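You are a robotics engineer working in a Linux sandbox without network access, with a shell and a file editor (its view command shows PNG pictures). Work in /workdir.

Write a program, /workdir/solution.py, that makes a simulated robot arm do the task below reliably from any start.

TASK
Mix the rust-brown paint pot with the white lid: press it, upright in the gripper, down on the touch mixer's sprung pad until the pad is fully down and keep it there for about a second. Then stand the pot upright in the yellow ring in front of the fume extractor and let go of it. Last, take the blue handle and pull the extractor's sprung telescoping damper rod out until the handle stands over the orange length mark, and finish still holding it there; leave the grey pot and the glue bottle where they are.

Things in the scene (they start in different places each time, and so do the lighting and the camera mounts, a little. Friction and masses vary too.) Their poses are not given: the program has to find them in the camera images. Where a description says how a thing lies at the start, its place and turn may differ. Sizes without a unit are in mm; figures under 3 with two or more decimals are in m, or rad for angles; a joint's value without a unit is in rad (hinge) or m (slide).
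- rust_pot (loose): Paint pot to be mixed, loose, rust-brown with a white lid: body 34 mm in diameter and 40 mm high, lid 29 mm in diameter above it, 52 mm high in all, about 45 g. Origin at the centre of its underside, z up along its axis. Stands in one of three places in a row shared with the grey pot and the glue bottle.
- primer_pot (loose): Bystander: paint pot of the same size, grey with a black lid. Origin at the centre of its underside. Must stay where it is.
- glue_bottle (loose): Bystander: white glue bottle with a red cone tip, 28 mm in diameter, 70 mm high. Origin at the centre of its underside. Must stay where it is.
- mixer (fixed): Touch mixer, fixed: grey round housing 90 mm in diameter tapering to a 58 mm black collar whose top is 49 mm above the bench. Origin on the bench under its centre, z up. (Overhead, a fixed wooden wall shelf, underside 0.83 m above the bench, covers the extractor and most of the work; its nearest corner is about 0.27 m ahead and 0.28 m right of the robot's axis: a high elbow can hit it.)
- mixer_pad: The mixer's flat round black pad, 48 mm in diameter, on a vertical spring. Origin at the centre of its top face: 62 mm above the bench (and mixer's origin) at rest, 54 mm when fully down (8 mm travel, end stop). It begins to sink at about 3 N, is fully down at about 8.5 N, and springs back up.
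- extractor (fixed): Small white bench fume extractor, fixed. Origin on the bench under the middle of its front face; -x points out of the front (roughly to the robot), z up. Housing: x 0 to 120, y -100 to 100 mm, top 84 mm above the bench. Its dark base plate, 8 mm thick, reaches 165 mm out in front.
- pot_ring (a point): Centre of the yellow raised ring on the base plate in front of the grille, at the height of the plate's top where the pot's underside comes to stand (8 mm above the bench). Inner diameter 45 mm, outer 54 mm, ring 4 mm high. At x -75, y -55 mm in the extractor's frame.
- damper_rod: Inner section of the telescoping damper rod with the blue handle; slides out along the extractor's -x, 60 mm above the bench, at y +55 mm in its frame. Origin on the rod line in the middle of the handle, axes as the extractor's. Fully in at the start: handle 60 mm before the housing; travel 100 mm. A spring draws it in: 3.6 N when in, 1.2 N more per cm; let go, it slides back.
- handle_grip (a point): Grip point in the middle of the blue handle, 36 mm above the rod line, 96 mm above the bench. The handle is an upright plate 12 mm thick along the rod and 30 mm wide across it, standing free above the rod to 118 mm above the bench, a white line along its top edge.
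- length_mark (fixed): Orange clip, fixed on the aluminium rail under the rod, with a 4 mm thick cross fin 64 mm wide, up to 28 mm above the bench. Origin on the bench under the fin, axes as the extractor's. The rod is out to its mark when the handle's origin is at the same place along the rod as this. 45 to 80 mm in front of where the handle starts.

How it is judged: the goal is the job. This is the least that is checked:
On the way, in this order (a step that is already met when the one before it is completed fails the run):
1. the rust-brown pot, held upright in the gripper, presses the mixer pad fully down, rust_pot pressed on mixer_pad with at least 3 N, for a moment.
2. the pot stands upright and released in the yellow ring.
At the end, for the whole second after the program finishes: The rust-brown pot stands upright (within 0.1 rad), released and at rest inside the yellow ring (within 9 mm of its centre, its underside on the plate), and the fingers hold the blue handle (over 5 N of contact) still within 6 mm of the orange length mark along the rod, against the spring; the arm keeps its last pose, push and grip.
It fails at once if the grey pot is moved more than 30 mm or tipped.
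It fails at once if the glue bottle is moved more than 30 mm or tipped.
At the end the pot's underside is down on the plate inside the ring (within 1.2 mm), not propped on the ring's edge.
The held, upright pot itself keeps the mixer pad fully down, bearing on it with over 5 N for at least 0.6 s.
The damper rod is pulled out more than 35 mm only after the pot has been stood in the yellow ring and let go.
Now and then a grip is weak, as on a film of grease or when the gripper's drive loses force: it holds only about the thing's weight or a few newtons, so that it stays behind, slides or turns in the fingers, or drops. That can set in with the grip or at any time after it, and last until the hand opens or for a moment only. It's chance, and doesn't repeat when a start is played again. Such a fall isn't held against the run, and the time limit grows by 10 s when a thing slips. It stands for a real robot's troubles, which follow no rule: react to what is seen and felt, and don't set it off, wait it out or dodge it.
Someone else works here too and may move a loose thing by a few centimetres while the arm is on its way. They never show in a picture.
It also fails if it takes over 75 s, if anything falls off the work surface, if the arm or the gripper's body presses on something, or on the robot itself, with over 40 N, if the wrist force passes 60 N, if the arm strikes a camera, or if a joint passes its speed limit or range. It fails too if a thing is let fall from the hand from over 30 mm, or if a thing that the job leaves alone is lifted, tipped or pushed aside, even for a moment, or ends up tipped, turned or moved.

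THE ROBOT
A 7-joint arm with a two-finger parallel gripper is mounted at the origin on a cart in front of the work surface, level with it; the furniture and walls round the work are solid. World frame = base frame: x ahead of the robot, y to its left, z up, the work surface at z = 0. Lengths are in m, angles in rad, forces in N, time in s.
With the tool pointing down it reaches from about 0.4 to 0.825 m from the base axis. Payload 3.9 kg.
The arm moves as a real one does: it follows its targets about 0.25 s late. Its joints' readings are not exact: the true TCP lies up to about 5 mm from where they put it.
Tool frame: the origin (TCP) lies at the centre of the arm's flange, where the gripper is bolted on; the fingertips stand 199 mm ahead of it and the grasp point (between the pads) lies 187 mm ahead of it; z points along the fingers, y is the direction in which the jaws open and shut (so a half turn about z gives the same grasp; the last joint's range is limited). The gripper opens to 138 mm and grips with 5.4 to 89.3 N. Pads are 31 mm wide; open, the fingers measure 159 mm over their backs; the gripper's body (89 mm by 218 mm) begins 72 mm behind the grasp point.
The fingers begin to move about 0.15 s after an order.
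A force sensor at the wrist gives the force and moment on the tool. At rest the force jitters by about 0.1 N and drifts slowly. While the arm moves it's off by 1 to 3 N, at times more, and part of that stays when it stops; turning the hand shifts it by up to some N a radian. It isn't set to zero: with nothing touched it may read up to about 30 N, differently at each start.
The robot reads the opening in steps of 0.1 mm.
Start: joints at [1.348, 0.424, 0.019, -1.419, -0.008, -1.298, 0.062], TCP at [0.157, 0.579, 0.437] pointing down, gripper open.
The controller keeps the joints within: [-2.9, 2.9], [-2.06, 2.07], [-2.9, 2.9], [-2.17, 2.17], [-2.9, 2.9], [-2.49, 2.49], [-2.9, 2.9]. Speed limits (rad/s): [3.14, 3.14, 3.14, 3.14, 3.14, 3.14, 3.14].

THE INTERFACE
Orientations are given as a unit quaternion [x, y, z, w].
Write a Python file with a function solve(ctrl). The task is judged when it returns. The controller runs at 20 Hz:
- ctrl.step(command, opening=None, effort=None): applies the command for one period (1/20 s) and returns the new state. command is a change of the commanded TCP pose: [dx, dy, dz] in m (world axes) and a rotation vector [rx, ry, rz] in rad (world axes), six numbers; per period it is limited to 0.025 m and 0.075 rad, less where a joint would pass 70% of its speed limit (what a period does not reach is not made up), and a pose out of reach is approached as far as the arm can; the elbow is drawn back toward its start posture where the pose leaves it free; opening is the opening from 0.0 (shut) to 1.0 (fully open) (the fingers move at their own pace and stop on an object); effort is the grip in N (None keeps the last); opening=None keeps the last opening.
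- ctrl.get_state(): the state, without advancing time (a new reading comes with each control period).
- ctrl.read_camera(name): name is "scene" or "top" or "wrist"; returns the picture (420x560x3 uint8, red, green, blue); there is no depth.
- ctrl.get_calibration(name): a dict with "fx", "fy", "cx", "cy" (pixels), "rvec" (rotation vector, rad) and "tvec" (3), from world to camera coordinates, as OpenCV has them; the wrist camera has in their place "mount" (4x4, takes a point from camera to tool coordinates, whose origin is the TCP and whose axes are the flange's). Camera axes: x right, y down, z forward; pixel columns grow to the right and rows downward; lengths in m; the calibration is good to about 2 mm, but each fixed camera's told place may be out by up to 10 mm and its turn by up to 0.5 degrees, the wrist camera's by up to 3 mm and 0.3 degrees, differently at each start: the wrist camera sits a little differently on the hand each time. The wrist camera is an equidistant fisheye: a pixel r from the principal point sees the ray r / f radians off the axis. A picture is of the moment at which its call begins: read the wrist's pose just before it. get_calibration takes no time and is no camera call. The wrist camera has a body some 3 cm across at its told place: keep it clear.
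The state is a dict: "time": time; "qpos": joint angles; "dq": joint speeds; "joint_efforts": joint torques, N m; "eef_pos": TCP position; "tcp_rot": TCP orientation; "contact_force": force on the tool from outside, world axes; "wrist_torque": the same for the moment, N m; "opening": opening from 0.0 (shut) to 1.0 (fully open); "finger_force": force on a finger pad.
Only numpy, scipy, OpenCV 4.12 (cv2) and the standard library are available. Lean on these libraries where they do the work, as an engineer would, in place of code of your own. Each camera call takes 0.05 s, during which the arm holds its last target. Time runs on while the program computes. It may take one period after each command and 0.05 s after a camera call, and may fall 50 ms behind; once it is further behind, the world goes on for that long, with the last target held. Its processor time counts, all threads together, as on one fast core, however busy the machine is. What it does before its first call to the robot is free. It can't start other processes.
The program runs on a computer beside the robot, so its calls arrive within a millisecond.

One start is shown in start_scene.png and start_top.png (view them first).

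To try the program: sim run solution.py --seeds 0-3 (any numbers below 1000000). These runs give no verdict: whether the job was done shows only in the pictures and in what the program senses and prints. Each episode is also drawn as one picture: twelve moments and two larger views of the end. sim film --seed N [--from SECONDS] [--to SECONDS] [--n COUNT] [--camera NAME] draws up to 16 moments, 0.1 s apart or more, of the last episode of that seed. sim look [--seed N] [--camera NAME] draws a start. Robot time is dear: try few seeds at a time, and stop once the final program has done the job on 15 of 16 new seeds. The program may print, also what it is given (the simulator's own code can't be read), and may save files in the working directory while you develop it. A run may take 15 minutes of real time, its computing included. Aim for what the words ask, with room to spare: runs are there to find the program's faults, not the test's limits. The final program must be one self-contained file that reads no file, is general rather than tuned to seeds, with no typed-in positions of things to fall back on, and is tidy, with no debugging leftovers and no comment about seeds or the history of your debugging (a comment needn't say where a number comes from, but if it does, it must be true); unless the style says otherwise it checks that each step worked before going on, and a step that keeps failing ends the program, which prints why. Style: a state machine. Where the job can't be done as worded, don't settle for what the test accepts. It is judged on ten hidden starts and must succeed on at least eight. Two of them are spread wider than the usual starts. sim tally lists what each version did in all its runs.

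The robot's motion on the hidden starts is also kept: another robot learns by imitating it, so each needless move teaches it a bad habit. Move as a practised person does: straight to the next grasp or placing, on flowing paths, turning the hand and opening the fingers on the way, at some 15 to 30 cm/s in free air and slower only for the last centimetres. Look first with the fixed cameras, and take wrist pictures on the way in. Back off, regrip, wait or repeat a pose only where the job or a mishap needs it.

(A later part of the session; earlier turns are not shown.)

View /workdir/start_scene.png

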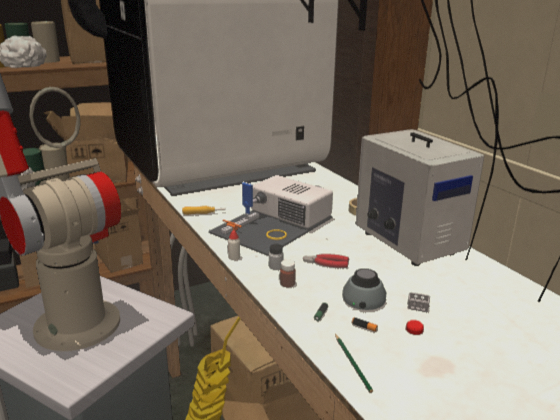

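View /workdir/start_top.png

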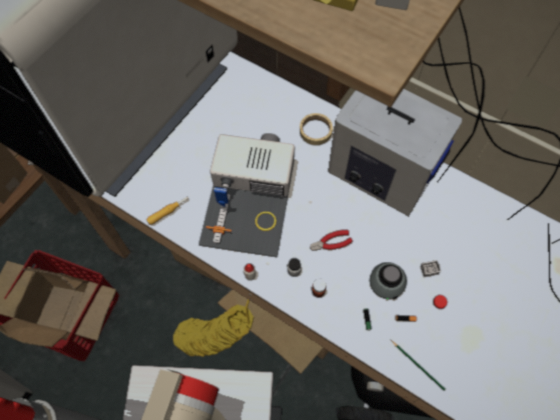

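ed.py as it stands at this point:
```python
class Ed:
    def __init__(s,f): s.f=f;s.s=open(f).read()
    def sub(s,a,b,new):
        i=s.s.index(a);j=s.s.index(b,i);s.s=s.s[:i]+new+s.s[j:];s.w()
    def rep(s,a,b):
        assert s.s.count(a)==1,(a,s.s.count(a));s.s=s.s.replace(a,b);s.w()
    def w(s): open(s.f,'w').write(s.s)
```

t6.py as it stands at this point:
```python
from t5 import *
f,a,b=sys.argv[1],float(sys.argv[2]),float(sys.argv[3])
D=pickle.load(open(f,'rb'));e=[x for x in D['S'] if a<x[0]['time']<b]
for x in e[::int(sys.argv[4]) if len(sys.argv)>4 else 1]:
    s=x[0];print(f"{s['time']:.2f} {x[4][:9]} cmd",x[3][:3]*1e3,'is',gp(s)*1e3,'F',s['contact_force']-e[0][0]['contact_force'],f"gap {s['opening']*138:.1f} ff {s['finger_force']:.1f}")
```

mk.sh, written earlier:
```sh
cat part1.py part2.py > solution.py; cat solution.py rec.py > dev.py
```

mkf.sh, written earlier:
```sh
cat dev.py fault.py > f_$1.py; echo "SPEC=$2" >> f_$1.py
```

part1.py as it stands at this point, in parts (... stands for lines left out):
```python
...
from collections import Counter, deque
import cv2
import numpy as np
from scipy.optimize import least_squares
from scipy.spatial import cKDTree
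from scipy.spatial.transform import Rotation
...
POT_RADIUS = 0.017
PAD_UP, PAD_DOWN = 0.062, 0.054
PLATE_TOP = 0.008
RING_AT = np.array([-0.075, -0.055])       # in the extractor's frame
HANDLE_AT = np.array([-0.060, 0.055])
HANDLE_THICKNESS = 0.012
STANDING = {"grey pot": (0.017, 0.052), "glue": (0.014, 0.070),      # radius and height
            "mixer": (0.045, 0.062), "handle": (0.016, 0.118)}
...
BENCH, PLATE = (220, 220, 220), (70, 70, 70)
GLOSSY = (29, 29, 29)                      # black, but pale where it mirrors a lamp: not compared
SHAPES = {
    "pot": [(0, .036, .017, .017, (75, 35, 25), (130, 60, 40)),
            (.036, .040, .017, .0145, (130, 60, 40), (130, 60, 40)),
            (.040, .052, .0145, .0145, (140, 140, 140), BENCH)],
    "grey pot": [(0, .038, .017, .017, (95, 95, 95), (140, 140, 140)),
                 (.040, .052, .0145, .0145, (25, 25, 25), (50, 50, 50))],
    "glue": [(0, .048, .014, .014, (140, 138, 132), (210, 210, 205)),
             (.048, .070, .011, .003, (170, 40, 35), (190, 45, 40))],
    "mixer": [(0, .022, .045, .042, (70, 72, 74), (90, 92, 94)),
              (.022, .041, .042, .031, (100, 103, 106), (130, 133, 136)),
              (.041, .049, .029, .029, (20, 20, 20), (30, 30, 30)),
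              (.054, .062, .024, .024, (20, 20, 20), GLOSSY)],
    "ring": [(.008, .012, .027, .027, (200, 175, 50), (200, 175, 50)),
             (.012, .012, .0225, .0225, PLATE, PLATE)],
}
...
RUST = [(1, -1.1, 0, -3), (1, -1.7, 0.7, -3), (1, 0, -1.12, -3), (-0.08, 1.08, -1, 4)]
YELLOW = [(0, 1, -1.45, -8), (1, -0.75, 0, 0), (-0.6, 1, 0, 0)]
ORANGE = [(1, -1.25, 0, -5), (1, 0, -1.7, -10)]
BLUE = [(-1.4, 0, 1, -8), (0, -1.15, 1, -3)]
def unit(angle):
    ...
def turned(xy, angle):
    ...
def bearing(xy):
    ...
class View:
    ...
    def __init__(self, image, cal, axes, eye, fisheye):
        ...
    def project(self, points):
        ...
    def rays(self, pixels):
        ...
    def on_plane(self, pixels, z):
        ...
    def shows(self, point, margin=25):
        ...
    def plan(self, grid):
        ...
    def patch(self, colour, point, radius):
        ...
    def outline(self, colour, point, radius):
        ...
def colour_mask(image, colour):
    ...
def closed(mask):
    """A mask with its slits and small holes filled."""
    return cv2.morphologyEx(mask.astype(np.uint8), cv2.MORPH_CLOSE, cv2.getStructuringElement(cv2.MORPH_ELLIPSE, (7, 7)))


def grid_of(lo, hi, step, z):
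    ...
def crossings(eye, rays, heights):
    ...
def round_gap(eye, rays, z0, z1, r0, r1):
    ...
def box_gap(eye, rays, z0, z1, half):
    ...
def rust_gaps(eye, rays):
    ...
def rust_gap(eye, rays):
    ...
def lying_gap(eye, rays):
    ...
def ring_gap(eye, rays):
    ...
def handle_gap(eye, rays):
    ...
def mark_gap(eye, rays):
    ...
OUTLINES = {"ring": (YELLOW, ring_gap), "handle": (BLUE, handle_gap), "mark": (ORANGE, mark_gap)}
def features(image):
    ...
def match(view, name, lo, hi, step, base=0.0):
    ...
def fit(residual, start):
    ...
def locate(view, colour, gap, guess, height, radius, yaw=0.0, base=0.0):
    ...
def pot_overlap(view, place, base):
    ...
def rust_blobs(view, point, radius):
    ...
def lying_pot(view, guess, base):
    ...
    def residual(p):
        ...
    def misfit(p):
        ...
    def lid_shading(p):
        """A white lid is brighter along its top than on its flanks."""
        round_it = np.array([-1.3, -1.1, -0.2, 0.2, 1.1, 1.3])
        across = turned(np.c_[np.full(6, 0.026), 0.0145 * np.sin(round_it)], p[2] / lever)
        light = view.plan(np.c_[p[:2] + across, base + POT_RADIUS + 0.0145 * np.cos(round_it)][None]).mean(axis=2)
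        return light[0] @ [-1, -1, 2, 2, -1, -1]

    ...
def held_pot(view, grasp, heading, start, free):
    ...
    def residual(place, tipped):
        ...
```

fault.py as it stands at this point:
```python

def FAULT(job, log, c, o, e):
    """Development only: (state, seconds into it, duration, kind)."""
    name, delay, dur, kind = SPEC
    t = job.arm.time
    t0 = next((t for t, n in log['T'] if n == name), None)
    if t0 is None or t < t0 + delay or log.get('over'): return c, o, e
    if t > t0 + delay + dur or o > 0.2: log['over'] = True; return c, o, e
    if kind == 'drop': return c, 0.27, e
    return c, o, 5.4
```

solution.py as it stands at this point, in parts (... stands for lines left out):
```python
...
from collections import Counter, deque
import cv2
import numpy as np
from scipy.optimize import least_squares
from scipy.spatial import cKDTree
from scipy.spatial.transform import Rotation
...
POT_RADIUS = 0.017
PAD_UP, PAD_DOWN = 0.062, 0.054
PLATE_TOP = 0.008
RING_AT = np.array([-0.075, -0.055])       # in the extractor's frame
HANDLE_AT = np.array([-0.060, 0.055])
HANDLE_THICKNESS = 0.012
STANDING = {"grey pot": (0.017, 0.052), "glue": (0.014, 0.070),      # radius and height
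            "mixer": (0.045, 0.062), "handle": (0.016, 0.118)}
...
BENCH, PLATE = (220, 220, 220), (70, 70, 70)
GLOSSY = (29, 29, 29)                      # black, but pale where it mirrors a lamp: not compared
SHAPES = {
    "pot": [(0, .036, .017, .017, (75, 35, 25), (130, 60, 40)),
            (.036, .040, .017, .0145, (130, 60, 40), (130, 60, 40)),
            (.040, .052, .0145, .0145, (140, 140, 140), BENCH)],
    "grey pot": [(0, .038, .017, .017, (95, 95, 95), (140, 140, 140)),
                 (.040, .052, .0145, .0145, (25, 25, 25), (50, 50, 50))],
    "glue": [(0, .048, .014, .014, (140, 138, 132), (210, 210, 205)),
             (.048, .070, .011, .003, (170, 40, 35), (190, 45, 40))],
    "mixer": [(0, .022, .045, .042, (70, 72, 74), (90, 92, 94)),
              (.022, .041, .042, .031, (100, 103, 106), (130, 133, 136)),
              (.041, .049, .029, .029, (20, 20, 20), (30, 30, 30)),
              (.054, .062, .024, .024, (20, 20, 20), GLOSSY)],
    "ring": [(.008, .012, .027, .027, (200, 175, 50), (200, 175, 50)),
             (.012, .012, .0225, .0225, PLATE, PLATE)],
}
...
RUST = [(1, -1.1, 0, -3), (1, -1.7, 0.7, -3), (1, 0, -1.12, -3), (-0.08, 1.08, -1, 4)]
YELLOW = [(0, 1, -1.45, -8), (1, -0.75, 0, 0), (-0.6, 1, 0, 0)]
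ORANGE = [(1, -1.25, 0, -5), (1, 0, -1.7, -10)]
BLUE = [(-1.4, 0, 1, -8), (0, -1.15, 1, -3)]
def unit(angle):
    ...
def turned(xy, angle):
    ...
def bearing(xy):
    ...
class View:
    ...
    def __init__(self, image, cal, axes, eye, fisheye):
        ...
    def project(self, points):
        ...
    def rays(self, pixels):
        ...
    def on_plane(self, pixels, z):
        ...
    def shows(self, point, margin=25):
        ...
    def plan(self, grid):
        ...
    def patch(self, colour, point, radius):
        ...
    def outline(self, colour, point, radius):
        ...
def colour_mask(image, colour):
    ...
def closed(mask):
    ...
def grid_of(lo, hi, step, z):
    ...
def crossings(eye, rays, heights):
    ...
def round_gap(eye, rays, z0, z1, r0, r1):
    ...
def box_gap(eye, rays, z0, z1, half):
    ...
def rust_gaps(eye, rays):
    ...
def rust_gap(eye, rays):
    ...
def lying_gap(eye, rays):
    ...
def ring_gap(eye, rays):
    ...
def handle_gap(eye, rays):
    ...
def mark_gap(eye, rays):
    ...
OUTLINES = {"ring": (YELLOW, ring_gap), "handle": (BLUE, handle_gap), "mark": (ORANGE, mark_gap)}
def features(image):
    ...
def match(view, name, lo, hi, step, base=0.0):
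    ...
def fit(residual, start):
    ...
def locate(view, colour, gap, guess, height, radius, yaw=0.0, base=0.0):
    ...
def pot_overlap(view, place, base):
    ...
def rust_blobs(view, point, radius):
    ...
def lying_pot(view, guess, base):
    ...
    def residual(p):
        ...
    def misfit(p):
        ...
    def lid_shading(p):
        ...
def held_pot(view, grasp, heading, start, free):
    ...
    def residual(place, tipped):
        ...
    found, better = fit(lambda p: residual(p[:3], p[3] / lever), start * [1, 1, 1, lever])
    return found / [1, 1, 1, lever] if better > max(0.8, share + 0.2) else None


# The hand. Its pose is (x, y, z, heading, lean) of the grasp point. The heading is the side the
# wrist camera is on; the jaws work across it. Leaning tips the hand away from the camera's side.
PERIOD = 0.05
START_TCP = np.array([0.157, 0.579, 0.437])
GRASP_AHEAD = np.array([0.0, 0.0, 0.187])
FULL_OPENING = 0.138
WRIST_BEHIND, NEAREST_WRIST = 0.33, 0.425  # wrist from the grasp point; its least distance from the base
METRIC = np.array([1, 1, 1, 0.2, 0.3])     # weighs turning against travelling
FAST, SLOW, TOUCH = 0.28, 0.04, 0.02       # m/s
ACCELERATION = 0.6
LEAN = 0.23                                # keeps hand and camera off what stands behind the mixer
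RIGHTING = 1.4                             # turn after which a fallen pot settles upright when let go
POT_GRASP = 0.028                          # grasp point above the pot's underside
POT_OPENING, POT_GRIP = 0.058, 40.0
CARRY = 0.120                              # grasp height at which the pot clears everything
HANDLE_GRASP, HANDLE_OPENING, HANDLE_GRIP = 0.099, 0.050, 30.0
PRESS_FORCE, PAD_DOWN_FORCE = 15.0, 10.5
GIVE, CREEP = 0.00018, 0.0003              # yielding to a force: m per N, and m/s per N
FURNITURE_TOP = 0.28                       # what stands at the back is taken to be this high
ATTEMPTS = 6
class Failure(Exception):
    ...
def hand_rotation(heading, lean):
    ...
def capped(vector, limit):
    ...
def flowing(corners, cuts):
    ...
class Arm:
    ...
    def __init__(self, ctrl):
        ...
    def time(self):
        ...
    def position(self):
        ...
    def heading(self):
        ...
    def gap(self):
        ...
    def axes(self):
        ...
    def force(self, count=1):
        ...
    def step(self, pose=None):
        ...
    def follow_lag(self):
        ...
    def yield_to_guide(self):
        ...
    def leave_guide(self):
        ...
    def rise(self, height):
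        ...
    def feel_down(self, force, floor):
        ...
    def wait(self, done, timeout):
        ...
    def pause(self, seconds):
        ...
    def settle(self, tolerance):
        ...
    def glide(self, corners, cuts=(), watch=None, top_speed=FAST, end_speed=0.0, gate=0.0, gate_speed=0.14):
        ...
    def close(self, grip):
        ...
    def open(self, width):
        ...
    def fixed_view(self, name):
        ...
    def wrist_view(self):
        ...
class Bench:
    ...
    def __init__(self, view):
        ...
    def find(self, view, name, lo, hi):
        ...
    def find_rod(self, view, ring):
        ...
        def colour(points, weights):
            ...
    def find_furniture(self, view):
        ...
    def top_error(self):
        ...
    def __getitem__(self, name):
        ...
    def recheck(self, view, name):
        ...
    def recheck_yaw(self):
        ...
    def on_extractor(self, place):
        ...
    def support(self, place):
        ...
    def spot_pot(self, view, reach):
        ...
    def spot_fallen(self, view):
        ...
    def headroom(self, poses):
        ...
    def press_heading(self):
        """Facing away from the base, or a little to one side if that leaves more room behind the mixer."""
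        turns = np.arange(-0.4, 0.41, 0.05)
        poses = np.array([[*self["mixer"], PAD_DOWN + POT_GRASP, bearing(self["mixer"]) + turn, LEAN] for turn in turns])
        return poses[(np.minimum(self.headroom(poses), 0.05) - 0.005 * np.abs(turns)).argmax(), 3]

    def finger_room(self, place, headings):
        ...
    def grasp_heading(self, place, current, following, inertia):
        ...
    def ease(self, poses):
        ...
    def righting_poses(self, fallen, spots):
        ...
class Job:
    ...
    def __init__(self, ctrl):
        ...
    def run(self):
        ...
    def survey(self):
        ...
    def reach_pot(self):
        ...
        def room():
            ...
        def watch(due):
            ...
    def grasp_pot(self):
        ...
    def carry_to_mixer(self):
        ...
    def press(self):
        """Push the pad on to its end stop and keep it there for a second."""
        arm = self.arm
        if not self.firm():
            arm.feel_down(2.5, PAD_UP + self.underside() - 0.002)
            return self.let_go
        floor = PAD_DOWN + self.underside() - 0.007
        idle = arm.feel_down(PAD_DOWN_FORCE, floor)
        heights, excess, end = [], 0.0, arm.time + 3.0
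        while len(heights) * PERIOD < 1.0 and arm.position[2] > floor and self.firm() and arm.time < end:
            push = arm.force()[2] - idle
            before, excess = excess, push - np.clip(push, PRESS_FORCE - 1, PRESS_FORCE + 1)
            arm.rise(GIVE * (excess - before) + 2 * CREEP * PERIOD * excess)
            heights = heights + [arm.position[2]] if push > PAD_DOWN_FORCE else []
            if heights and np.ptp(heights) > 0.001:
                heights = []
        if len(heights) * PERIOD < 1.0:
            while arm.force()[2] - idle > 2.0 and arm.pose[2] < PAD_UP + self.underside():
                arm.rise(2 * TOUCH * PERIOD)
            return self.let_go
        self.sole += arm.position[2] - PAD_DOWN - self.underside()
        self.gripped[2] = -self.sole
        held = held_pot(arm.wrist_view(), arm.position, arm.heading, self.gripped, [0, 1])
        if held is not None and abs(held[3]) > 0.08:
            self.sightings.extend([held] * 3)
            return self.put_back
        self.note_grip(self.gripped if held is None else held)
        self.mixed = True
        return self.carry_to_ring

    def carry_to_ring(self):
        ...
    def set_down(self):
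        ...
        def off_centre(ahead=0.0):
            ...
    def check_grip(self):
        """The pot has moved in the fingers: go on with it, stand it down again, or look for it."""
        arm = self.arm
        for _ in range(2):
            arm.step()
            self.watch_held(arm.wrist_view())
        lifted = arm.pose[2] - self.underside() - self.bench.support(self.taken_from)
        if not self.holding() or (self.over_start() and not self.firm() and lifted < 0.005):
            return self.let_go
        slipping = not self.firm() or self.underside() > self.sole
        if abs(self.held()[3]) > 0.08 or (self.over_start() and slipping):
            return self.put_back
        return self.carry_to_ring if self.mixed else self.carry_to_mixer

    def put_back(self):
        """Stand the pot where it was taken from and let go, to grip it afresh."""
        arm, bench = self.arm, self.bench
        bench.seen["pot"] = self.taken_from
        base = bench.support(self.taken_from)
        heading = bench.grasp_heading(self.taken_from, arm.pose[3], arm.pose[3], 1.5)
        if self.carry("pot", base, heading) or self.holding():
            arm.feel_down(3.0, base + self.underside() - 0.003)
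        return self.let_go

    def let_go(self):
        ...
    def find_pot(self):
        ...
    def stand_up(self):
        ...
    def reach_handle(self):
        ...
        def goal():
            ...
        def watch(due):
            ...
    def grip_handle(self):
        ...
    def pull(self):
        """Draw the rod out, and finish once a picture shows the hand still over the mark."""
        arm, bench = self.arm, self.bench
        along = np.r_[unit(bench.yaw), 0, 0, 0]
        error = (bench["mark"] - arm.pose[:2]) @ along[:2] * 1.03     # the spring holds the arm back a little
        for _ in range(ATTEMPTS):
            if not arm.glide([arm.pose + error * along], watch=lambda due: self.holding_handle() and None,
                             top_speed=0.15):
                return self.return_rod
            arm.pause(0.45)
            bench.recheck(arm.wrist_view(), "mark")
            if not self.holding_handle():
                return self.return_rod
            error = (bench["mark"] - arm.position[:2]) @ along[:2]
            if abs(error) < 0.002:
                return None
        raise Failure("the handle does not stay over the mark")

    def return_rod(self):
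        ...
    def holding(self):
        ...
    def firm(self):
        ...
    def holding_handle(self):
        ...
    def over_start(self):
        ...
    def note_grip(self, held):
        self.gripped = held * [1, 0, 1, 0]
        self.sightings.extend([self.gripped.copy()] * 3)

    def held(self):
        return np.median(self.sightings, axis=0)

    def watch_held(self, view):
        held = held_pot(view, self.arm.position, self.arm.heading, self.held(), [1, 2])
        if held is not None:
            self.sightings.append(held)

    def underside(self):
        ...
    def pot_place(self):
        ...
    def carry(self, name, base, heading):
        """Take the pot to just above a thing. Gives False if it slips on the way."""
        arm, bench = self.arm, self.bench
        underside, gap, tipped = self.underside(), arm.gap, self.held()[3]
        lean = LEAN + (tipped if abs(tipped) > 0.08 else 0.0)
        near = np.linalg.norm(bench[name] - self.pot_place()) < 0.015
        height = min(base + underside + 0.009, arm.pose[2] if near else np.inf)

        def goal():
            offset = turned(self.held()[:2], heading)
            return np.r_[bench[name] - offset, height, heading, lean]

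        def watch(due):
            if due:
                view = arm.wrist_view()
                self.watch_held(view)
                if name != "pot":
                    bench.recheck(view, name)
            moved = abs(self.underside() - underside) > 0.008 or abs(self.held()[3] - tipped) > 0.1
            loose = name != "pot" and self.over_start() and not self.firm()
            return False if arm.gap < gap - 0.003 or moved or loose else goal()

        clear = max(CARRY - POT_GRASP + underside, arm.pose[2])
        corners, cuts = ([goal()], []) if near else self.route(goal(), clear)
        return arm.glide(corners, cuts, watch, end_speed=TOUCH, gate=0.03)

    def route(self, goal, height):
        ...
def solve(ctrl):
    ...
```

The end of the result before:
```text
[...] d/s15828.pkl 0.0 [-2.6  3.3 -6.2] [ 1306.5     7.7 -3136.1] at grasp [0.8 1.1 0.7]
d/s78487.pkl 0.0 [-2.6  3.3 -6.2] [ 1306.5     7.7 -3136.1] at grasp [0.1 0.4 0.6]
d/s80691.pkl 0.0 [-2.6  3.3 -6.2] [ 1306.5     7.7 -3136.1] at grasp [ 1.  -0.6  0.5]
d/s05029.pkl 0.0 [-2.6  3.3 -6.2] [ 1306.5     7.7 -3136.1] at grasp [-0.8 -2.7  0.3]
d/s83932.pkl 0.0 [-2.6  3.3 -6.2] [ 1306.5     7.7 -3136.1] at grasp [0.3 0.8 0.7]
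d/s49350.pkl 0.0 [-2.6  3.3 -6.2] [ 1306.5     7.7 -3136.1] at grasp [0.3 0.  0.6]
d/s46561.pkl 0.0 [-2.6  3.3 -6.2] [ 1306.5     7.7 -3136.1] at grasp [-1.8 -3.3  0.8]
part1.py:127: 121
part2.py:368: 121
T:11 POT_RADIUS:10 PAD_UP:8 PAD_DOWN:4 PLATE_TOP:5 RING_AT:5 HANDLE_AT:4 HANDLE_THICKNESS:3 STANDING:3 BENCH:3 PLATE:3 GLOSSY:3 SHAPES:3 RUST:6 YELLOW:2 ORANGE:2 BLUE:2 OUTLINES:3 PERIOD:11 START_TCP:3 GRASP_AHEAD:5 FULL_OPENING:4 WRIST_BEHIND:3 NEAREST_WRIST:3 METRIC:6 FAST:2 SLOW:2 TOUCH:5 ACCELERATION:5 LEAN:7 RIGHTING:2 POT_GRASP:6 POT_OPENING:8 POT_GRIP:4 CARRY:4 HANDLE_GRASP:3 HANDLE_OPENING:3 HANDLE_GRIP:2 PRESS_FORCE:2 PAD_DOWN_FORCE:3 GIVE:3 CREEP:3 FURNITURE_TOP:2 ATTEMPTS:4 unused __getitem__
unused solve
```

```bash
cd /workdir && cat > e1.py <<'E'
from ed import Ed
e=Ed('part1.py')
e.rep('''    return cv2.morphologyEx(mask.astype(np.uint8), cv2.MORPH_CLOSE, cv2.getStructuringElement(cv2.MORPH_ELLIPSE, (7, 7)))''',
'''    disc = cv2.getStructuringElement(cv2.MORPH_ELLIPSE, (7, 7))
    return cv2.morphologyEx(mask.astype(np.uint8), cv2.MORPH_CLOSE, disc)''')
e.rep('round_it = np','angles = np'); e.rep('np.sin(round_it)','np.sin(angles)'); e.rep('np.cos(round_it)','np.cos(angles)')
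e=Ed('part2.py')
e.rep('START_TCP = np.array([0.157, 0.579, 0.437])','START_TCP = np.array([0.157, 0.579, 0.437])     # as commanded at the start; the reading sags from it')
e.rep('''        poses = np.array([[*self["mixer"], PAD_DOWN + POT_GRASP, bearing(self["mixer"]) + turn, LEAN] for turn in turns])''',
'''        mixer = self["mixer"]
        poses = np.array([[*mixer, PAD_DOWN + POT_GRASP, bearing(mixer) + turn, LEAN] for turn in turns])''')
e.rep('''watch=lambda due: self.holding_handle() and None,
                             top_speed=0.15):''','''top_speed=0.15,
                             watch=lambda due: None if self.holding_handle() else False):''')
e.rep('''        if self.carry("pot", base, heading) or self.holding():
            arm.feel_down(3.0, base + self.underside() - 0.003)
        return self.let_go''','''        if not self.carry("pot", base, heading):
            return self.put_back if self.holding() else self.let_go
        arm.feel_down(3.0, base + self.underside() - 0.003)
        return self.let_go''')
e.rep('''        underside, gap, tipped = self.underside(), arm.gap, self.held()[3]
        lean = LEAN + (tipped if abs(tipped) > 0.08 else 0.0)
''','''        underside, gap = self.underside(), arm.gap
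        lean = arm.pose[4] + (self.held()[3] if self.tipped() else 0.0)
''')
e.rep('''            moved = abs(self.underside() - underside) > 0.008 or abs(self.held()[3] - tipped) > 0.1
            loose = name != "pot" and self.over_start() and not self.firm()
            return False if arm.gap < gap - 0.003 or moved or loose else goal()''',
'''            slid = abs(self.underside() - underside) > 0.008 or arm.gap < gap - 0.003
            unfit = self.tipped() or (self.over_start() and not self.firm())
            return False if slid or (unfit and name != "pot") else goal()''')
e.rep('if abs(self.held()[3]) > 0.08 or (self.over_start()','if self.tipped() or (self.over_start()')
e.rep('held is not None and abs(held[3]) > 0.08','held is not None and abs(held[3]) > UPRIGHT')
e.rep('''    def watch_held(self, view):''','''    def tipped(self):
        return abs(self.held()[3]) > UPRIGHT

    def watch_held(self, view):''')
e.rep('POT_GRASP = 0.028 ','UPRIGHT = 0.08                             # most that the held pot may be tipped\nPOT_GRASP = 0.028 ')
E
python3 e1.py && cat > fault.py <<'E'

_hr, EXTRA = hand_rotation, [0.0]
def hand_rotation(h, l): return _hr(h, l + EXTRA[0])
def FAULT(job, log, c, o, e):
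    """Development only: (state, seconds into it, duration, kind)."""
    name, delay, dur, kind = SPEC
    t = job.arm.time
    if log.get('over') and o > 0.2: EXTRA[0] -= np.clip(EXTRA[0], -.02, .02) * (job.arm.gap > .045)
    t0 = next((t for t, n in log['T'] if n == name), None)
    if t0 is None or t < t0 + delay or log.get('over'): return c, o, e
    if kind == 'tilt':
        EXTRA[0] += np.clip(dur - EXTRA[0], -.04, .04); log['over'] = abs(EXTRA[0] - dur) < 1e-6; return c, o, e
    if t > t0 + delay + dur or o > 0.2: log['over'] = True; return c, o, e
    if kind == 'drop': return c, 0.27, e
    return c, o, 5.4
E
sh mk.sh; sh mkf.sh t "('carry_to_mixer',0.5,.25,'tilt')"; sim run f_t.py --seeds 30-30; sh mkf.sh s "('carry_to_mixer',0.15,.3,'drop')"; sim run f_s.py --seeds 31-31
```

```text
seed 30: ran (26.49 s, 0.24 s of it while the program computed)
  peaks (forces smoothed over 0.04 s; joint_speed as a share of its limit): {'wrist_N': 15.47, 'joint_speed': 0.41}
  printed:
      0.0 s  survey
      0.3 s  reach_pot
              h 0.78 room [38.8] head [52.6] lat 8.2 q4 -2.03 ['ring', 'grey pot', 'glue', 'pot']
      4.6 s  grasp_pot
              [ -3.   -0.  -28.7   0. ] sole 28.7
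      5.2 s  carry_to_mixer
              held [  -0.2    0.3  -31.8 -101.9] head 53 False
      6.5 s  check_grip
      6.7 s  put_back
      8.9 s  let_go
      9.2 s  find_pot
      9.5 s  reach_pot
              h 0.64 room [43.5] head [53.7] lat 9.5 q4 -2.04 ['ring', 'grey pot', 'glue', 'pot']
     10.3 s  grasp_pot
              [ -0.6   0.  -28.3   0. ] sole 28.3
     11.1 s  carry_to_mixer
              held [ -0.6  -0.1 -28.6   0. ] head 56 True
     13.4 s  press
              sole 28.3 F [10.4 11.9 12.4 12.4 13.  13.1 13.2 13.5]
     16.1 s  carry_to_ring
              held [ -0.4  -0.2 -27.8   0. ] head 41 True
     18.6 s  set_down
              dz -3.0 off [1.4 0.1]
     20.9 s  reach_handle
              pot [1.7 1.4] 7 yaw 0.043 pull [-51.5   2.1]
     22.7 s  grip_handle
     23.3 s  pull
              err [0.4 0.4] F [10.8  0.2  2. ] yld [ 0.  -0.   2.9] ff 30
    LOG d/s18336.pkl
seed 30 drawn, picture: /workdir/pics/film_57_30.png
1 run
seed 31: ran (21.61 s, 0.21 s of it while the program computed)
  peaks (forces smoothed over 0.04 s; joint_speed as a share of its limit): {'wrist_N': 28.08, 'joint_speed': 0.42}; upsets: ['rust_pot was moved 18 mm at 3.1 s']
  printed:
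      0.0 s  survey
      0.3 s  reach_pot
              h -0.65 room [51.6] head [55.8] lat 4.9 q4 -2.07 ['pot', 'ring', 'grey pot', 'glue', 'mixer']
      4.7 s  grasp_pot
              [  1.   -0.  -28.8   0. ] sole 28.8
      5.2 s  carry_to_mixer
              held [  1.   -0.  -28.8   0. ] head 57 True
      5.7 s  check_grip
      5.9 s  put_back
      6.0 s  let_go
      6.4 s  find_pot
      6.6 s  reach_pot
              h -0.78 room [49.3] head [55.8] lat 9.7 q4 -2.06 ['pot', 'ring', 'grey pot', 'glue', 'mixer']
      7.5 s  grasp_pot
              [  0.3  -0.  -28.8   0. ] sole 28.8
      8.1 s  carry_to_mixer
              held [  0.3  -0.  -29.8   0. ] head 57 True
     10.2 s  press
              sole 32.3 F [ 7.6 22.6 28.4 19.8 17.4 18.8 18.  17.2]
     12.3 s  carry_to_ring
              held [  0.   -0.1 -32.2   0. ] head 45 True
     14.7 s  set_down
              dz -2.3 off [ 1.2 -0.8]
     16.1 s  reach_handle
              pot [1.7 0.1] 7 yaw -0.014 pull [-56.6   1.7]
     17.9 s  grip_handle
     18.4 s  pull
              err [0.1 1. ] F [11.2  0.4  1.8] yld [0.  0.5 2.7] ff 30
    LOG d/s12589.pkl
seed 31 drawn, picture: /workdir/pics/film_58_31.png
1 run
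```

```bash
cd /workdir && sim film --seed 30 --from 5.6 --to 10.4 --n 12 --camera wrist; python3 t6.py d/s18336.pkl 13.3 21 3
```

```text
picture: /workdir/pics/part_1_30.png
13.39 carry_to_ cmd [ 462.9 -381.5   99.9] is [ 460.2 -382.2  110.7] F [0. 0. 0.] gap 33.5 ff 40.0
13.54 press cmd [ 462.9 -381.5   97.3] is [ 461.4 -388.   104.8] F [ 0.2 -1.   0.2] gap 33.5 ff 40.0
13.69 press cmd [ 462.9 -381.5   94.3] is [ 464.9 -390.4  101.5] F [ 0.9 -0.1 -0.4] gap 33.5 ff 40.0
13.84 press cmd [ 462.9 -381.5   91.3] is [ 466.2 -390.5   96.9] F [ 1.4 -0.2 -0. ] gap 33.5 ff 40.0
13.99 press cmd [ 462.9 -381.5   88.3] is [ 463.6 -387.9   90.5] F [-0.1  0.5  0.7] gap 33.5 ff 40.0
14.14 press cmd [ 462.9 -381.5   85.3] is [ 463.5 -387.8   89.6] F [ 0.7 -2.   3.3] gap 33.5 ff 40.0
14.29 press cmd [ 462.9 -381.5   82.3] is [ 463.5 -387.7   87.9] F [ 0.1 -2.9  4.5] gap 33.5 ff 40.0
14.44 press cmd [ 462.9 -381.5   79.3] is [ 463.4 -387.6   85.6] F [ 0.9 -3.7  6.2] gap 33.5 ff 40.0
14.59 press cmd [ 462.9 -381.5   77.3] is [ 463.4 -387.6   83.2] F [ 1.1 -3.4  8.2] gap 33.5 ff 40.0
14.74 press cmd [ 462.9 -381.5   79.8] is [ 463.5 -387.8   82.3] F [-1.  -0.4 15.7] gap 33.5 ff 40.0
14.89 press cmd [ 462.9 -381.5   79.5] is [ 463.4 -387.7   82.4] F [-0.1 -1.9 11.5] gap 33.5 ff 40.0
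15.04 press cmd [ 462.9 -381.5   78.8] is [ 463.4 -387.7   82.4] F [ 0.  -2.1 10.7] gap 33.5 ff 40.0
15.19 press cmd [ 462.9 -381.5   78.8] is [ 463.4 -387.7   82.4] F [-0.4 -1.8 12.2] gap 33.5 ff 40.0
15.34 press cmd [ 462.9 -381.5   78.8] is [ 463.4 -387.7   82.4] F [-0.7 -1.6 12.7] gap 33.5 ff 40.0
15.49 press cmd [ 462.9 -381.5   78.7] is [ 463.4 -387.7   82.4] F [-0.7 -1.6 12.8] gap 33.5 ff 40.0
15.64 press cmd [ 462.9 -381.5   78.6] is [ 463.4 -387.7   82.4] F [-0.9 -1.4 13.3] gap 33.5 ff 40.0
15.79 press cmd [ 462.9 -381.5   78.6] is [ 463.4 -387.8   82.4] F [-1.  -1.3 13.5] gap 33.5 ff 40.0
15.94 press cmd [ 462.9 -381.5   78.5] is [ 463.4 -387.8   82.3] F [-1.1 -1.2 13.5] gap 33.5 ff 40.0
16.09 press cmd [ 462.9 -381.5   78.5] is [ 463.4 -387.8   82.3] F [-1.1 -1.3 13.9] gap 33.5 ff 40.0
16.29 carry_to_ cmd [ 462.9 -381.5   87.5] is [ 463.3 -387.8   82.4] F [-0.7 -2.  10.9] gap 33.5 ff 40.0
16.49 carry_to_ cmd [ 467.4 -373.6  115.2] is [ 462.6 -385.7   88. ] F [ 1.3 -4.   3.3] gap 33.5 ff 40.0
16.69 carry_to_ cmd [ 483.1 -346.3  120.3] is [ 463.5 -366.3  102.4] F [ 1.  -1.6  1.5] gap 33.5 ff 40.0
16.84 carry_to_ cmd [ 500.5 -315.9  120.3] is [ 471.5 -352.3  110.9] F [-0.5 -2.1  1.4] gap 33.5 ff 40.0
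17.04 carry_to_ cmd [ 526.8 -270.6  120.3] is [ 493.5 -318.6  118. ] F [ 0.3 -0.5 -0.6] gap 33.5 ff 40.0
17.24 carry_to_ cmd [ 551.4 -227.6  120.3] is [ 518.8 -276.8  118.7] F [-0.5 -1.2 -1.3] gap 33.5 ff 40.0
17.44 carry_to_ cmd [ 575.8 -185.   120.3] is [ 545.2 -231.5  118.6] F [ 0.9 -0.   0.4] gap 33.5 ff 40.0
17.59 carry_to_ cmd [ 594.  -153.   120.3] is [ 561.9 -202.7  118.7] F [1.2 0.5 1. ] gap 33.5 ff 40.0
17.79 carry_to_ cmd [ 615.4 -115.4  119.1] is [ 585.1 -163.3  118.9] F [ 0.  -1.  -0.3] gap 33.5 ff 40.0
17.99 carry_to_ cmd [624.9 -98.6  98.3] is [ 608.1 -122.2  117.1] F [0.5 2.7 0.6] gap 33.5 ff 40.0
18.19 carry_to_ cmd [624.  -97.8  66.1] is [ 618.4 -106.1  100.7] F [ 1.6 -1.1 -0.7] gap 33.5 ff 40.0
18.34 carry_to_ cmd [623.4 -98.   54.4] is [ 626.1 -100.1   82.5] F [ 1.3 -1.2 -0.4] gap 33.5 ff 40.0
18.54 carry_to_ cmd [623.7 -97.8  45.7] is [ 629.8 -102.    62.1] F [ 0.9 -2.   1.2] gap 33.5 ff 40.0
18.74 set_down cmd [623.7 -97.8  45.3] is [ 626.3 -104.5   50. ] F [-0.  -0.6  0. ] gap 33.5 ff 40.0
18.89 set_down cmd [623.7 -97.8  45.3] is [ 625.3 -105.8   46.3] F [ 0.3 -1.6 -0.1] gap 33.5 ff 40.0
19.04 set_down cmd [623.7 -97.8  45.3] is [ 623.9 -106.    42.9] F [ 0.5 -1.3 -0.2] gap 33.5 ff 40.0
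19.19 set_down cmd [623.7 -97.8  45.3] is [ 623.3 -104.    41.8] F [ 0.6 -1.3 -0.4] gap 33.5 ff 40.0
19.34 set_down cmd [623.7 -97.8  45.3] is [624.6 -99.9  43.7] F [ 0.6 -1.5  0.1] gap 33.5 ff 40.0
19.49 set_down cmd [623.7 -97.8  45.3] is [625.3 -96.8  44.9] F [ 0.9 -0.9  0.1] gap 33.5 ff 40.0
19.64 set_down cmd [623.7 -97.8  45.3] is [625.5 -94.8  45.4] F [ 0.6 -0.8 -0.2] gap 33.5 ff 40.0
19.79 set_down cmd [623.7 -97.8  45.3] is [625.3 -94.9  45.5] F [ 1.2 -0.5 -0.2] gap 33.5 ff 40.0
19.94 set_down cmd [623.7 -97.8  42.3] is [624.5 -98.5  45.5] F [ 0.2 -1.2  0.2] gap 33.5 ff 40.0
20.09 set_down cmd [623.7 -97.8  39.3] is [ 623.9 -100.8   43.7] F [ 0.2 -0.9  0.9] gap 33.5 ff 40.0
20.24 set_down cmd [623.7 -97.8  36.3] is [ 623.6 -102.1   41.2] F [ 0.2 -0.8  0.6] gap 33.5 ff 40.0
20.39 set_down cmd [623.7 -97.8  33.3] is [ 623.6 -102.4   38.9] F [ 1.  -1.3  0.3] gap 33.5 ff 40.0
20.54 set_down cmd [623.7 -97.8  30.3] is [624.3 -98.8  36.6] F [ 0.3 -0.6  0.4] gap 33.5 ff 40.0
20.69 set_down cmd [623.7 -97.8  32.5] is [625.7 -97.7  36.2] F [-0.4 -1.1 10.3] gap 33.5 ff 40.0
20.84 set_down cmd [623.7 -97.8  32.5] is [626.  -95.6  32.5] F [ 1.  -0.5 -1.6] gap 49.8 ff 0.0
20.99 reach_han cmd [623.7 -97.8  37. ] is [624.5 -95.1  31.7] F [ 0.3 -0.4  0.1] gap 57.6 ff 0.0
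```

View /workdir/pics/part_1_30.png

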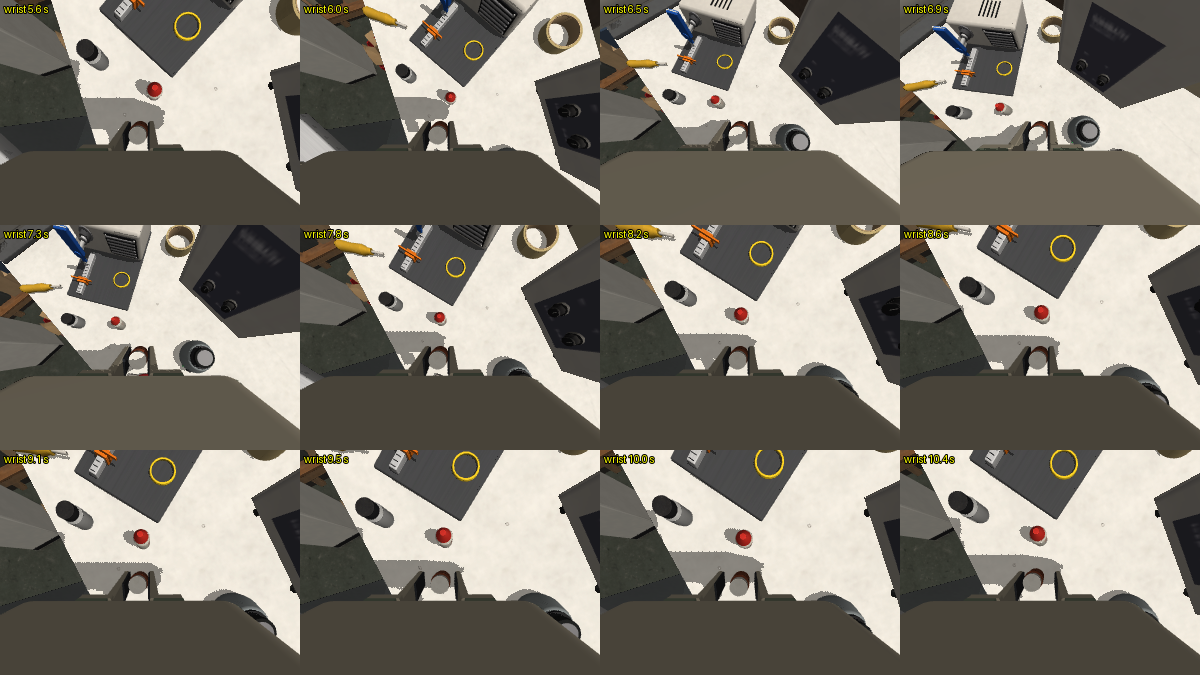

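```bash
cd /workdir && python3 - <<'E'
from ed import Ed
e=Ed('part2.py')
e.rep('''            if abs(error) < 0.002:
                return None''','''            if abs(error) < 0.002:
                print(f"Done: the handle is held {abs(error) * 1e3:.1f} mm from its mark.")
                return None''')
E
sh mk.sh; awk 'length>120' solution.py; sim run solution.py --seeds 100-107 | grep -v 'printed\|survey' | sed 's/  */ /g' | awk '/^ [0-9.]+ s /{printf "%s@%s ",$3,$1;next}{print}'
```

```text
seed 100: ran (20.9 s, 0.25 s of it while the program computed)
 peaks (forces smoothed over 0.04 s; joint_speed as a share of its limit): {'wrist_N': 23.64, 'joint_speed': 0.41}
reach_pot@0.3 grasp_pot@4.8 carry_to_mixer@5.4 check_grip@5.5 let_go@5.7 find_pot@6.0 reach_pot@6.0 grasp_pot@6.2 carry_to_mixer@6.7 press@9.2 carry_to_ring@11.5 set_down@14.1 reach_handle@15.4 grip_handle@17.3 pull@17.8  Done: the handle is held 0.3 mm from its mark.
seed 101: ran (19.28 s, 0.23 s of it while the program computed)
 peaks (forces smoothed over 0.04 s; joint_speed as a share of its limit): {'wrist_N': 29.92, 'joint_speed': 0.41}
reach_pot@0.3 grasp_pot@4.9 carry_to_mixer@5.5 press@7.4 carry_to_ring@9.6 set_down@12.0 reach_handle@13.6 grip_handle@15.4 pull@16.0  Done: the handle is held 0.2 mm from its mark.
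seed 102: ran (20.76 s, 0.26 s of it while the program computed)
 peaks (forces smoothed over 0.04 s; joint_speed as a share of its limit): {'wrist_N': 14.68, 'joint_speed': 0.4}; upsets: ['rust_pot was moved 26 mm at 3.2 s']
reach_pot@0.3 grasp_pot@5.2 carry_to_mixer@6.1 press@8.1 carry_to_ring@10.9 set_down@13.3 reach_handle@15.1 grip_handle@17.0 pull@17.6  Done: the handle is held 0.2 mm from its mark.
seed 103: ran (19.34 s, 0.24 s of it while the program computed)
 peaks (forces smoothed over 0.04 s; joint_speed as a share of its limit): {'wrist_N': 25.08, 'joint_speed': 0.41}; upsets: ['rust_pot was moved 18 mm at 3.4 s']
reach_pot@0.3 grasp_pot@5.0 carry_to_mixer@5.7 press@7.4 carry_to_ring@9.6 set_down@12.0 reach_handle@13.7 grip_handle@15.6 pull@16.2  Done: the handle is held 0.9 mm from its mark.
seed 104: ran (19.97 s, 0.22 s of it while the program computed)
 peaks (forces smoothed over 0.04 s; joint_speed as a share of its limit): {'wrist_N': 18.56, 'joint_speed': 0.47}
reach_pot@0.3 grasp_pot@5.1 carry_to_mixer@5.7 press@8.2 carry_to_ring@10.5 set_down@13.1 reach_handle@14.3 grip_handle@16.2 pull@16.7  Done: the handle is held 0.2 mm from its mark.
seed 105: ran (19.42 s, 0.22 s of it while the program computed)
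 peaks (forces smoothed over 0.04 s; joint_speed as a share of its limit): {'wrist_N': 27.99, 'joint_speed': 0.4}; upsets: ['rust_pot was moved 29 mm at 3.9 s']
reach_pot@0.3 grasp_pot@5.3 carry_to_mixer@5.9 press@7.5 carry_to_ring@9.7 set_down@12.3 reach_handle@13.7 grip_handle@15.6 pull@16.1  Done: the handle is held 0.6 mm from its mark.
seed 106: ran (19.19 s, 0.24 s of it while the program computed)
 peaks (forces smoothed over 0.04 s; joint_speed as a share of its limit): {'wrist_N': 25.06, 'joint_speed': 0.42}
reach_pot@0.3 grasp_pot@5.3 carry_to_mixer@5.9 press@7.4 carry_to_ring@9.7 set_down@12.1 reach_handle@13.7 grip_handle@15.5 pull@16.1  Done: the handle is held 0.4 mm from its mark.
seed 107: ran (20.21 s, 0.21 s of it while the program computed)
 peaks (forces smoothed over 0.04 s; joint_speed as a share of its limit): {'wrist_N': 13.45, 'joint_speed': 0.41}
reach_pot@0.3 grasp_pot@4.9 carry_to_mixer@5.5 press@7.8 carry_to_ring@10.5 set_down@12.9 reach_handle@14.6 grip_handle@16.4 pull@17.0  Done: the handle is held 0.2 mm from its mark.
seed 100 drawn, picture: /workdir/pics/film_66_100.png
seed 101 drawn, picture: /workdir/pics/film_66_101.png
seed 102 drawn, picture: /workdir/pics/film_66_102.png
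seed 103 drawn, picture: /workdir/pics/film_66_103.png
seed 104 drawn, picture: /workdir/pics/film_66_104.png
seed 105 drawn, picture: /workdir/pics/film_66_105.png
seed 106 drawn, picture: /workdir/pics/film_66_106.png
seed 107 drawn, picture: /workdir/pics/film_66_107.png
8 run
```

```bash
cd /workdir && cat > ends.py <<'E'
import cv2,sys,numpy as np
T=[]
for f in sys.argv[1:]:
    im=cv2.imread(f);c=im[745:985,100:440].copy();cv2.putText(c,f.split('_')[-1][:-4],(5,18),0,.6,(0,0,255),2)
    T.append(np.hstack([c,im[745:985,780:1040]]))
cv2.imwrite('a.png',np.vstack([np.hstack(T[i:i+2]) for i in range(0,len(T),2)]))
E
python3 ends.py pics/film_66_10?.png
```

View /workdir/a.png

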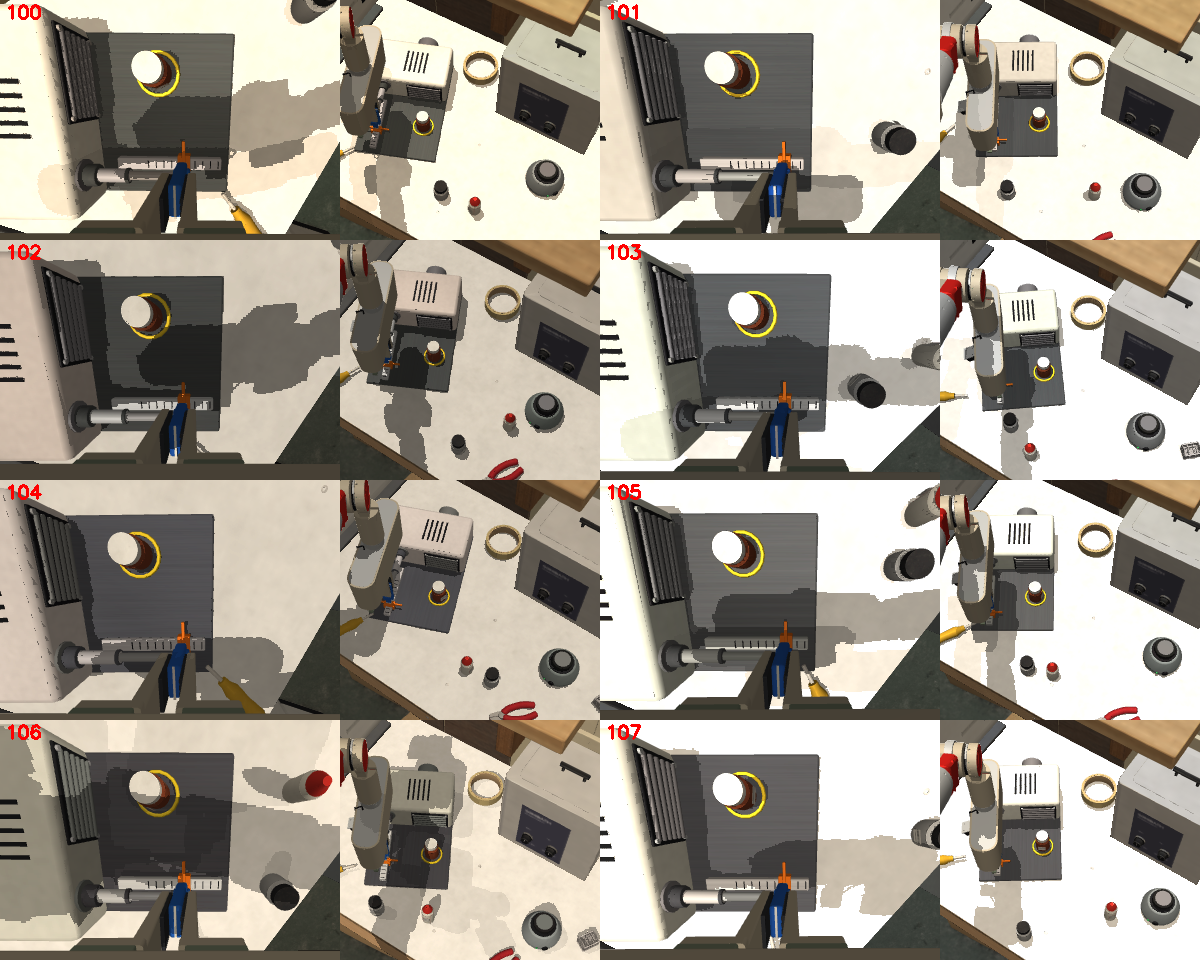

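```bash
cd /workdir && sim run solution.py --seeds 108-115 | grep -v 'printed\|survey' | sed 's/  */ /g' | awk '/^ [0-9.]+ s /{printf "%s@%s ",$3,$1;next}{print}'; python3 ends.py $(ls pics/film_*_10[89].png pics/film_*_11[0-5].png); sim tally | tail -5
```

View /workdir/a.png

```text
seed 108: ran (19.73 s, 0.23 s of it while the program computed)
 peaks (forces smoothed over 0.04 s; joint_speed as a share of its limit): {'wrist_N': 25.78, 'joint_speed': 0.42}; upsets: ['rust_pot was moved 27 mm at 4.0 s']
reach_pot@0.3 grasp_pot@5.6 carry_to_mixer@6.3 press@7.9 carry_to_ring@10.2 set_down@12.6 reach_handle@14.0 grip_handle@15.8 pull@16.4  Done: the handle is held 0.1 mm from its mark.
seed 109: ran (19.16 s, 0.26 s of it while the program computed)
 peaks (forces smoothed over 0.04 s; joint_speed as a share of its limit): {'wrist_N': 25.79, 'joint_speed': 0.4}
reach_pot@0.3 grasp_pot@4.5 carry_to_mixer@5.1 press@7.5 carry_to_ring@9.7 set_down@12.3 reach_handle@13.5 grip_handle@15.4 pull@15.9  Done: the handle is held 0.3 mm from its mark.
seed 110: ran (19.73 s, 0.28 s of it while the program computed)
 peaks (forces smoothed over 0.04 s; joint_speed as a share of its limit): {'wrist_N': 24.21, 'joint_speed': 0.42}
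reach_pot@0.3 grasp_pot@5.0 carry_to_mixer@5.8 press@7.7 carry_to_ring@9.9 set_down@12.5 reach_handle@14.0 grip_handle@15.9 pull@16.4  Done: the handle is held 0.2 mm from its mark.
seed 111: ran (19.07 s, 0.27 s of it while the program computed)
 peaks (forces smoothed over 0.04 s; joint_speed as a share of its limit): {'wrist_N': 15.11, 'joint_speed': 0.39}
reach_pot@0.3 grasp_pot@4.7 carry_to_mixer@5.4 press@7.5 carry_to_ring@9.7 set_down@12.1 reach_handle@13.5 grip_handle@15.4 pull@15.9  Done: the handle is held 0.2 mm from its mark.
seed 112: ran (20.71 s, 0.21 s of it while the program computed)
 peaks (forces smoothed over 0.04 s; joint_speed as a share of its limit): {'wrist_N': 14.05, 'joint_speed': 0.42}
reach_pot@0.3 grasp_pot@4.8 carry_to_mixer@5.4 check_grip@5.5 let_go@5.7 find_pot@5.9 reach_pot@6.0 grasp_pot@6.1 carry_to_mixer@6.6 press@8.7 carry_to_ring@11.1 set_down@13.5 reach_handle@15.0 grip_handle@16.9 pull@17.4  Done: the handle is held 0.0 mm from its mark.
seed 113: ran (19.06 s, 0.21 s of it while the program computed)
 peaks (forces smoothed over 0.04 s; joint_speed as a share of its limit): {'wrist_N': 24.22, 'joint_speed': 0.4}
reach_pot@0.3 grasp_pot@4.5 carry_to_mixer@5.1 press@7.5 carry_to_ring@9.7 set_down@12.1 reach_handle@13.5 grip_handle@15.3 pull@15.8  Done: the handle is held 0.3 mm from its mark.
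seed 114: ran (19.58 s, 0.18 s of it while the program computed)
 peaks (forces smoothed over 0.04 s; joint_speed as a share of its limit): {'wrist_N': 17.1, 'joint_speed': 0.46}
reach_pot@0.2 grasp_pot@4.9 carry_to_mixer@5.5 press@7.8 carry_to_ring@10.1 set_down@12.4 reach_handle@13.9 grip_handle@15.8 pull@16.4  Done: the handle is held 0.1 mm from its mark.
seed 115: ran (20.02 s, 0.23 s of it while the program computed)
 peaks (forces smoothed over 0.04 s; joint_speed as a share of its limit): {'wrist_N': 22.36, 'joint_speed': 0.41}
reach_pot@0.3 grasp_pot@5.1 carry_to_mixer@5.7 press@8.1 carry_to_ring@10.4 set_down@12.8 reach_handle@14.2 grip_handle@16.0 pull@16.6  Done: the handle is held 0.0 mm from its mark.
seed 108 drawn, picture: /workdir/pics/film_74_108.png
seed 109 drawn, picture: /workdir/pics/film_74_109.png
seed 110 drawn, picture: /workdir/pics/film_74_110.png
seed 111 drawn, picture: /workdir/pics/film_74_111.png
seed 112 drawn, picture: /workdir/pics/film_74_112.png
seed 113 drawn, picture: /workdir/pics/film_74_113.png
seed 114 drawn, picture: /workdir/pics/film_74_114.png
seed 115 drawn, picture: /workdir/pics/film_74_115.png
8 run
version 13, dev.py: 10 runs, on seeds 20-29; peak wrist force 29 N, highest fall 0 mm, largest shift of a thing to be left alone 0 mm
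version 14, f_b.py: 1 runs, on seeds 16; peak wrist force 25 N, highest fall 61 mm, largest shift of a thing to be left alone 0 mm
version 15, f_t.py: 1 runs, on seeds 30; peak wrist force 16 N, highest fall 0 mm, largest shift of a thing to be left alone 0 mm
version 16, f_s.py: 1 runs, on seeds 31; peak wrist force 28 N, highest fall 4 mm, largest shift of a thing to be left alone 0 mm
version 17, solution.py as it stands: 16 runs, on seeds 100-115; peak wrist force 30 N, highest fall 0 mm, largest shift of a thing to be left alone 0 mm
```

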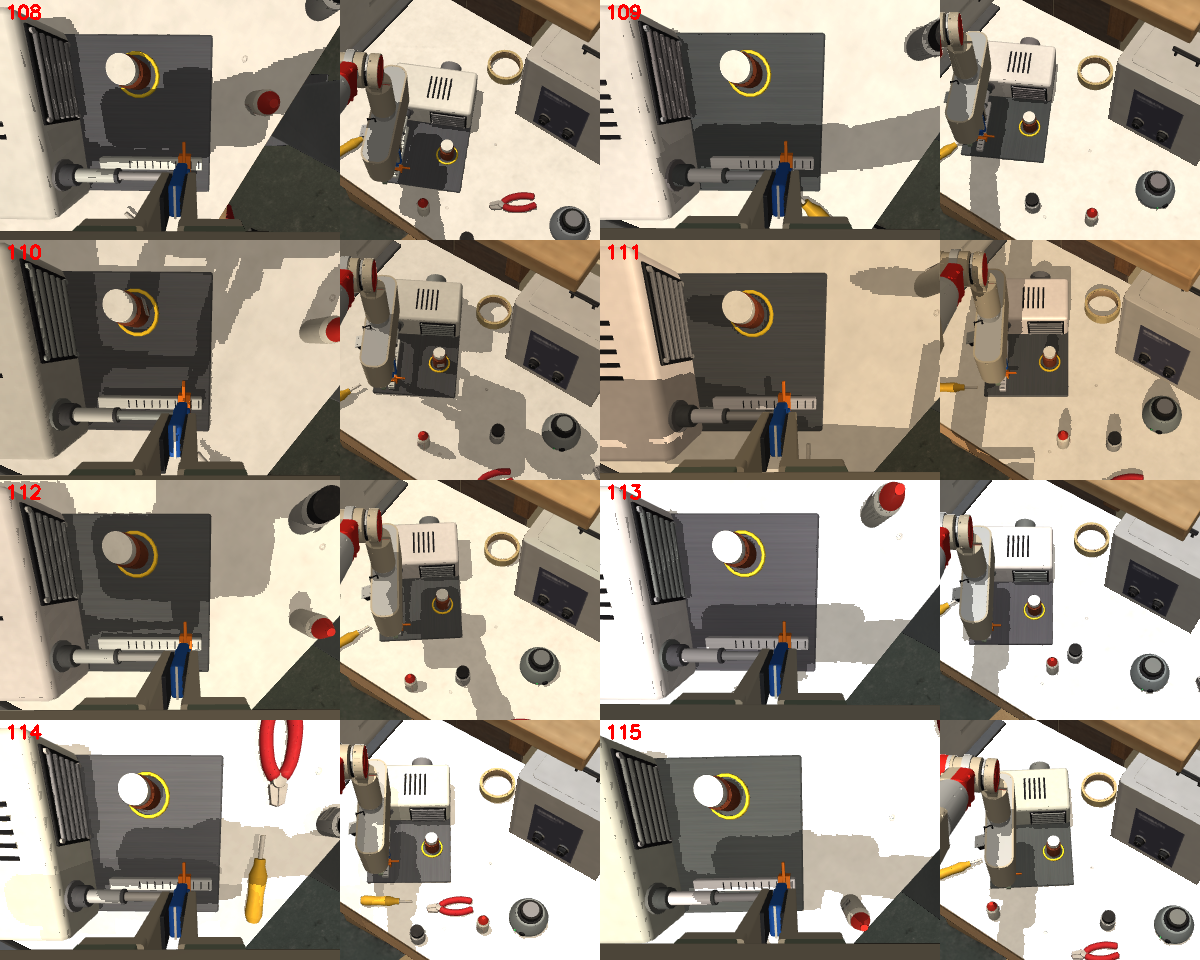

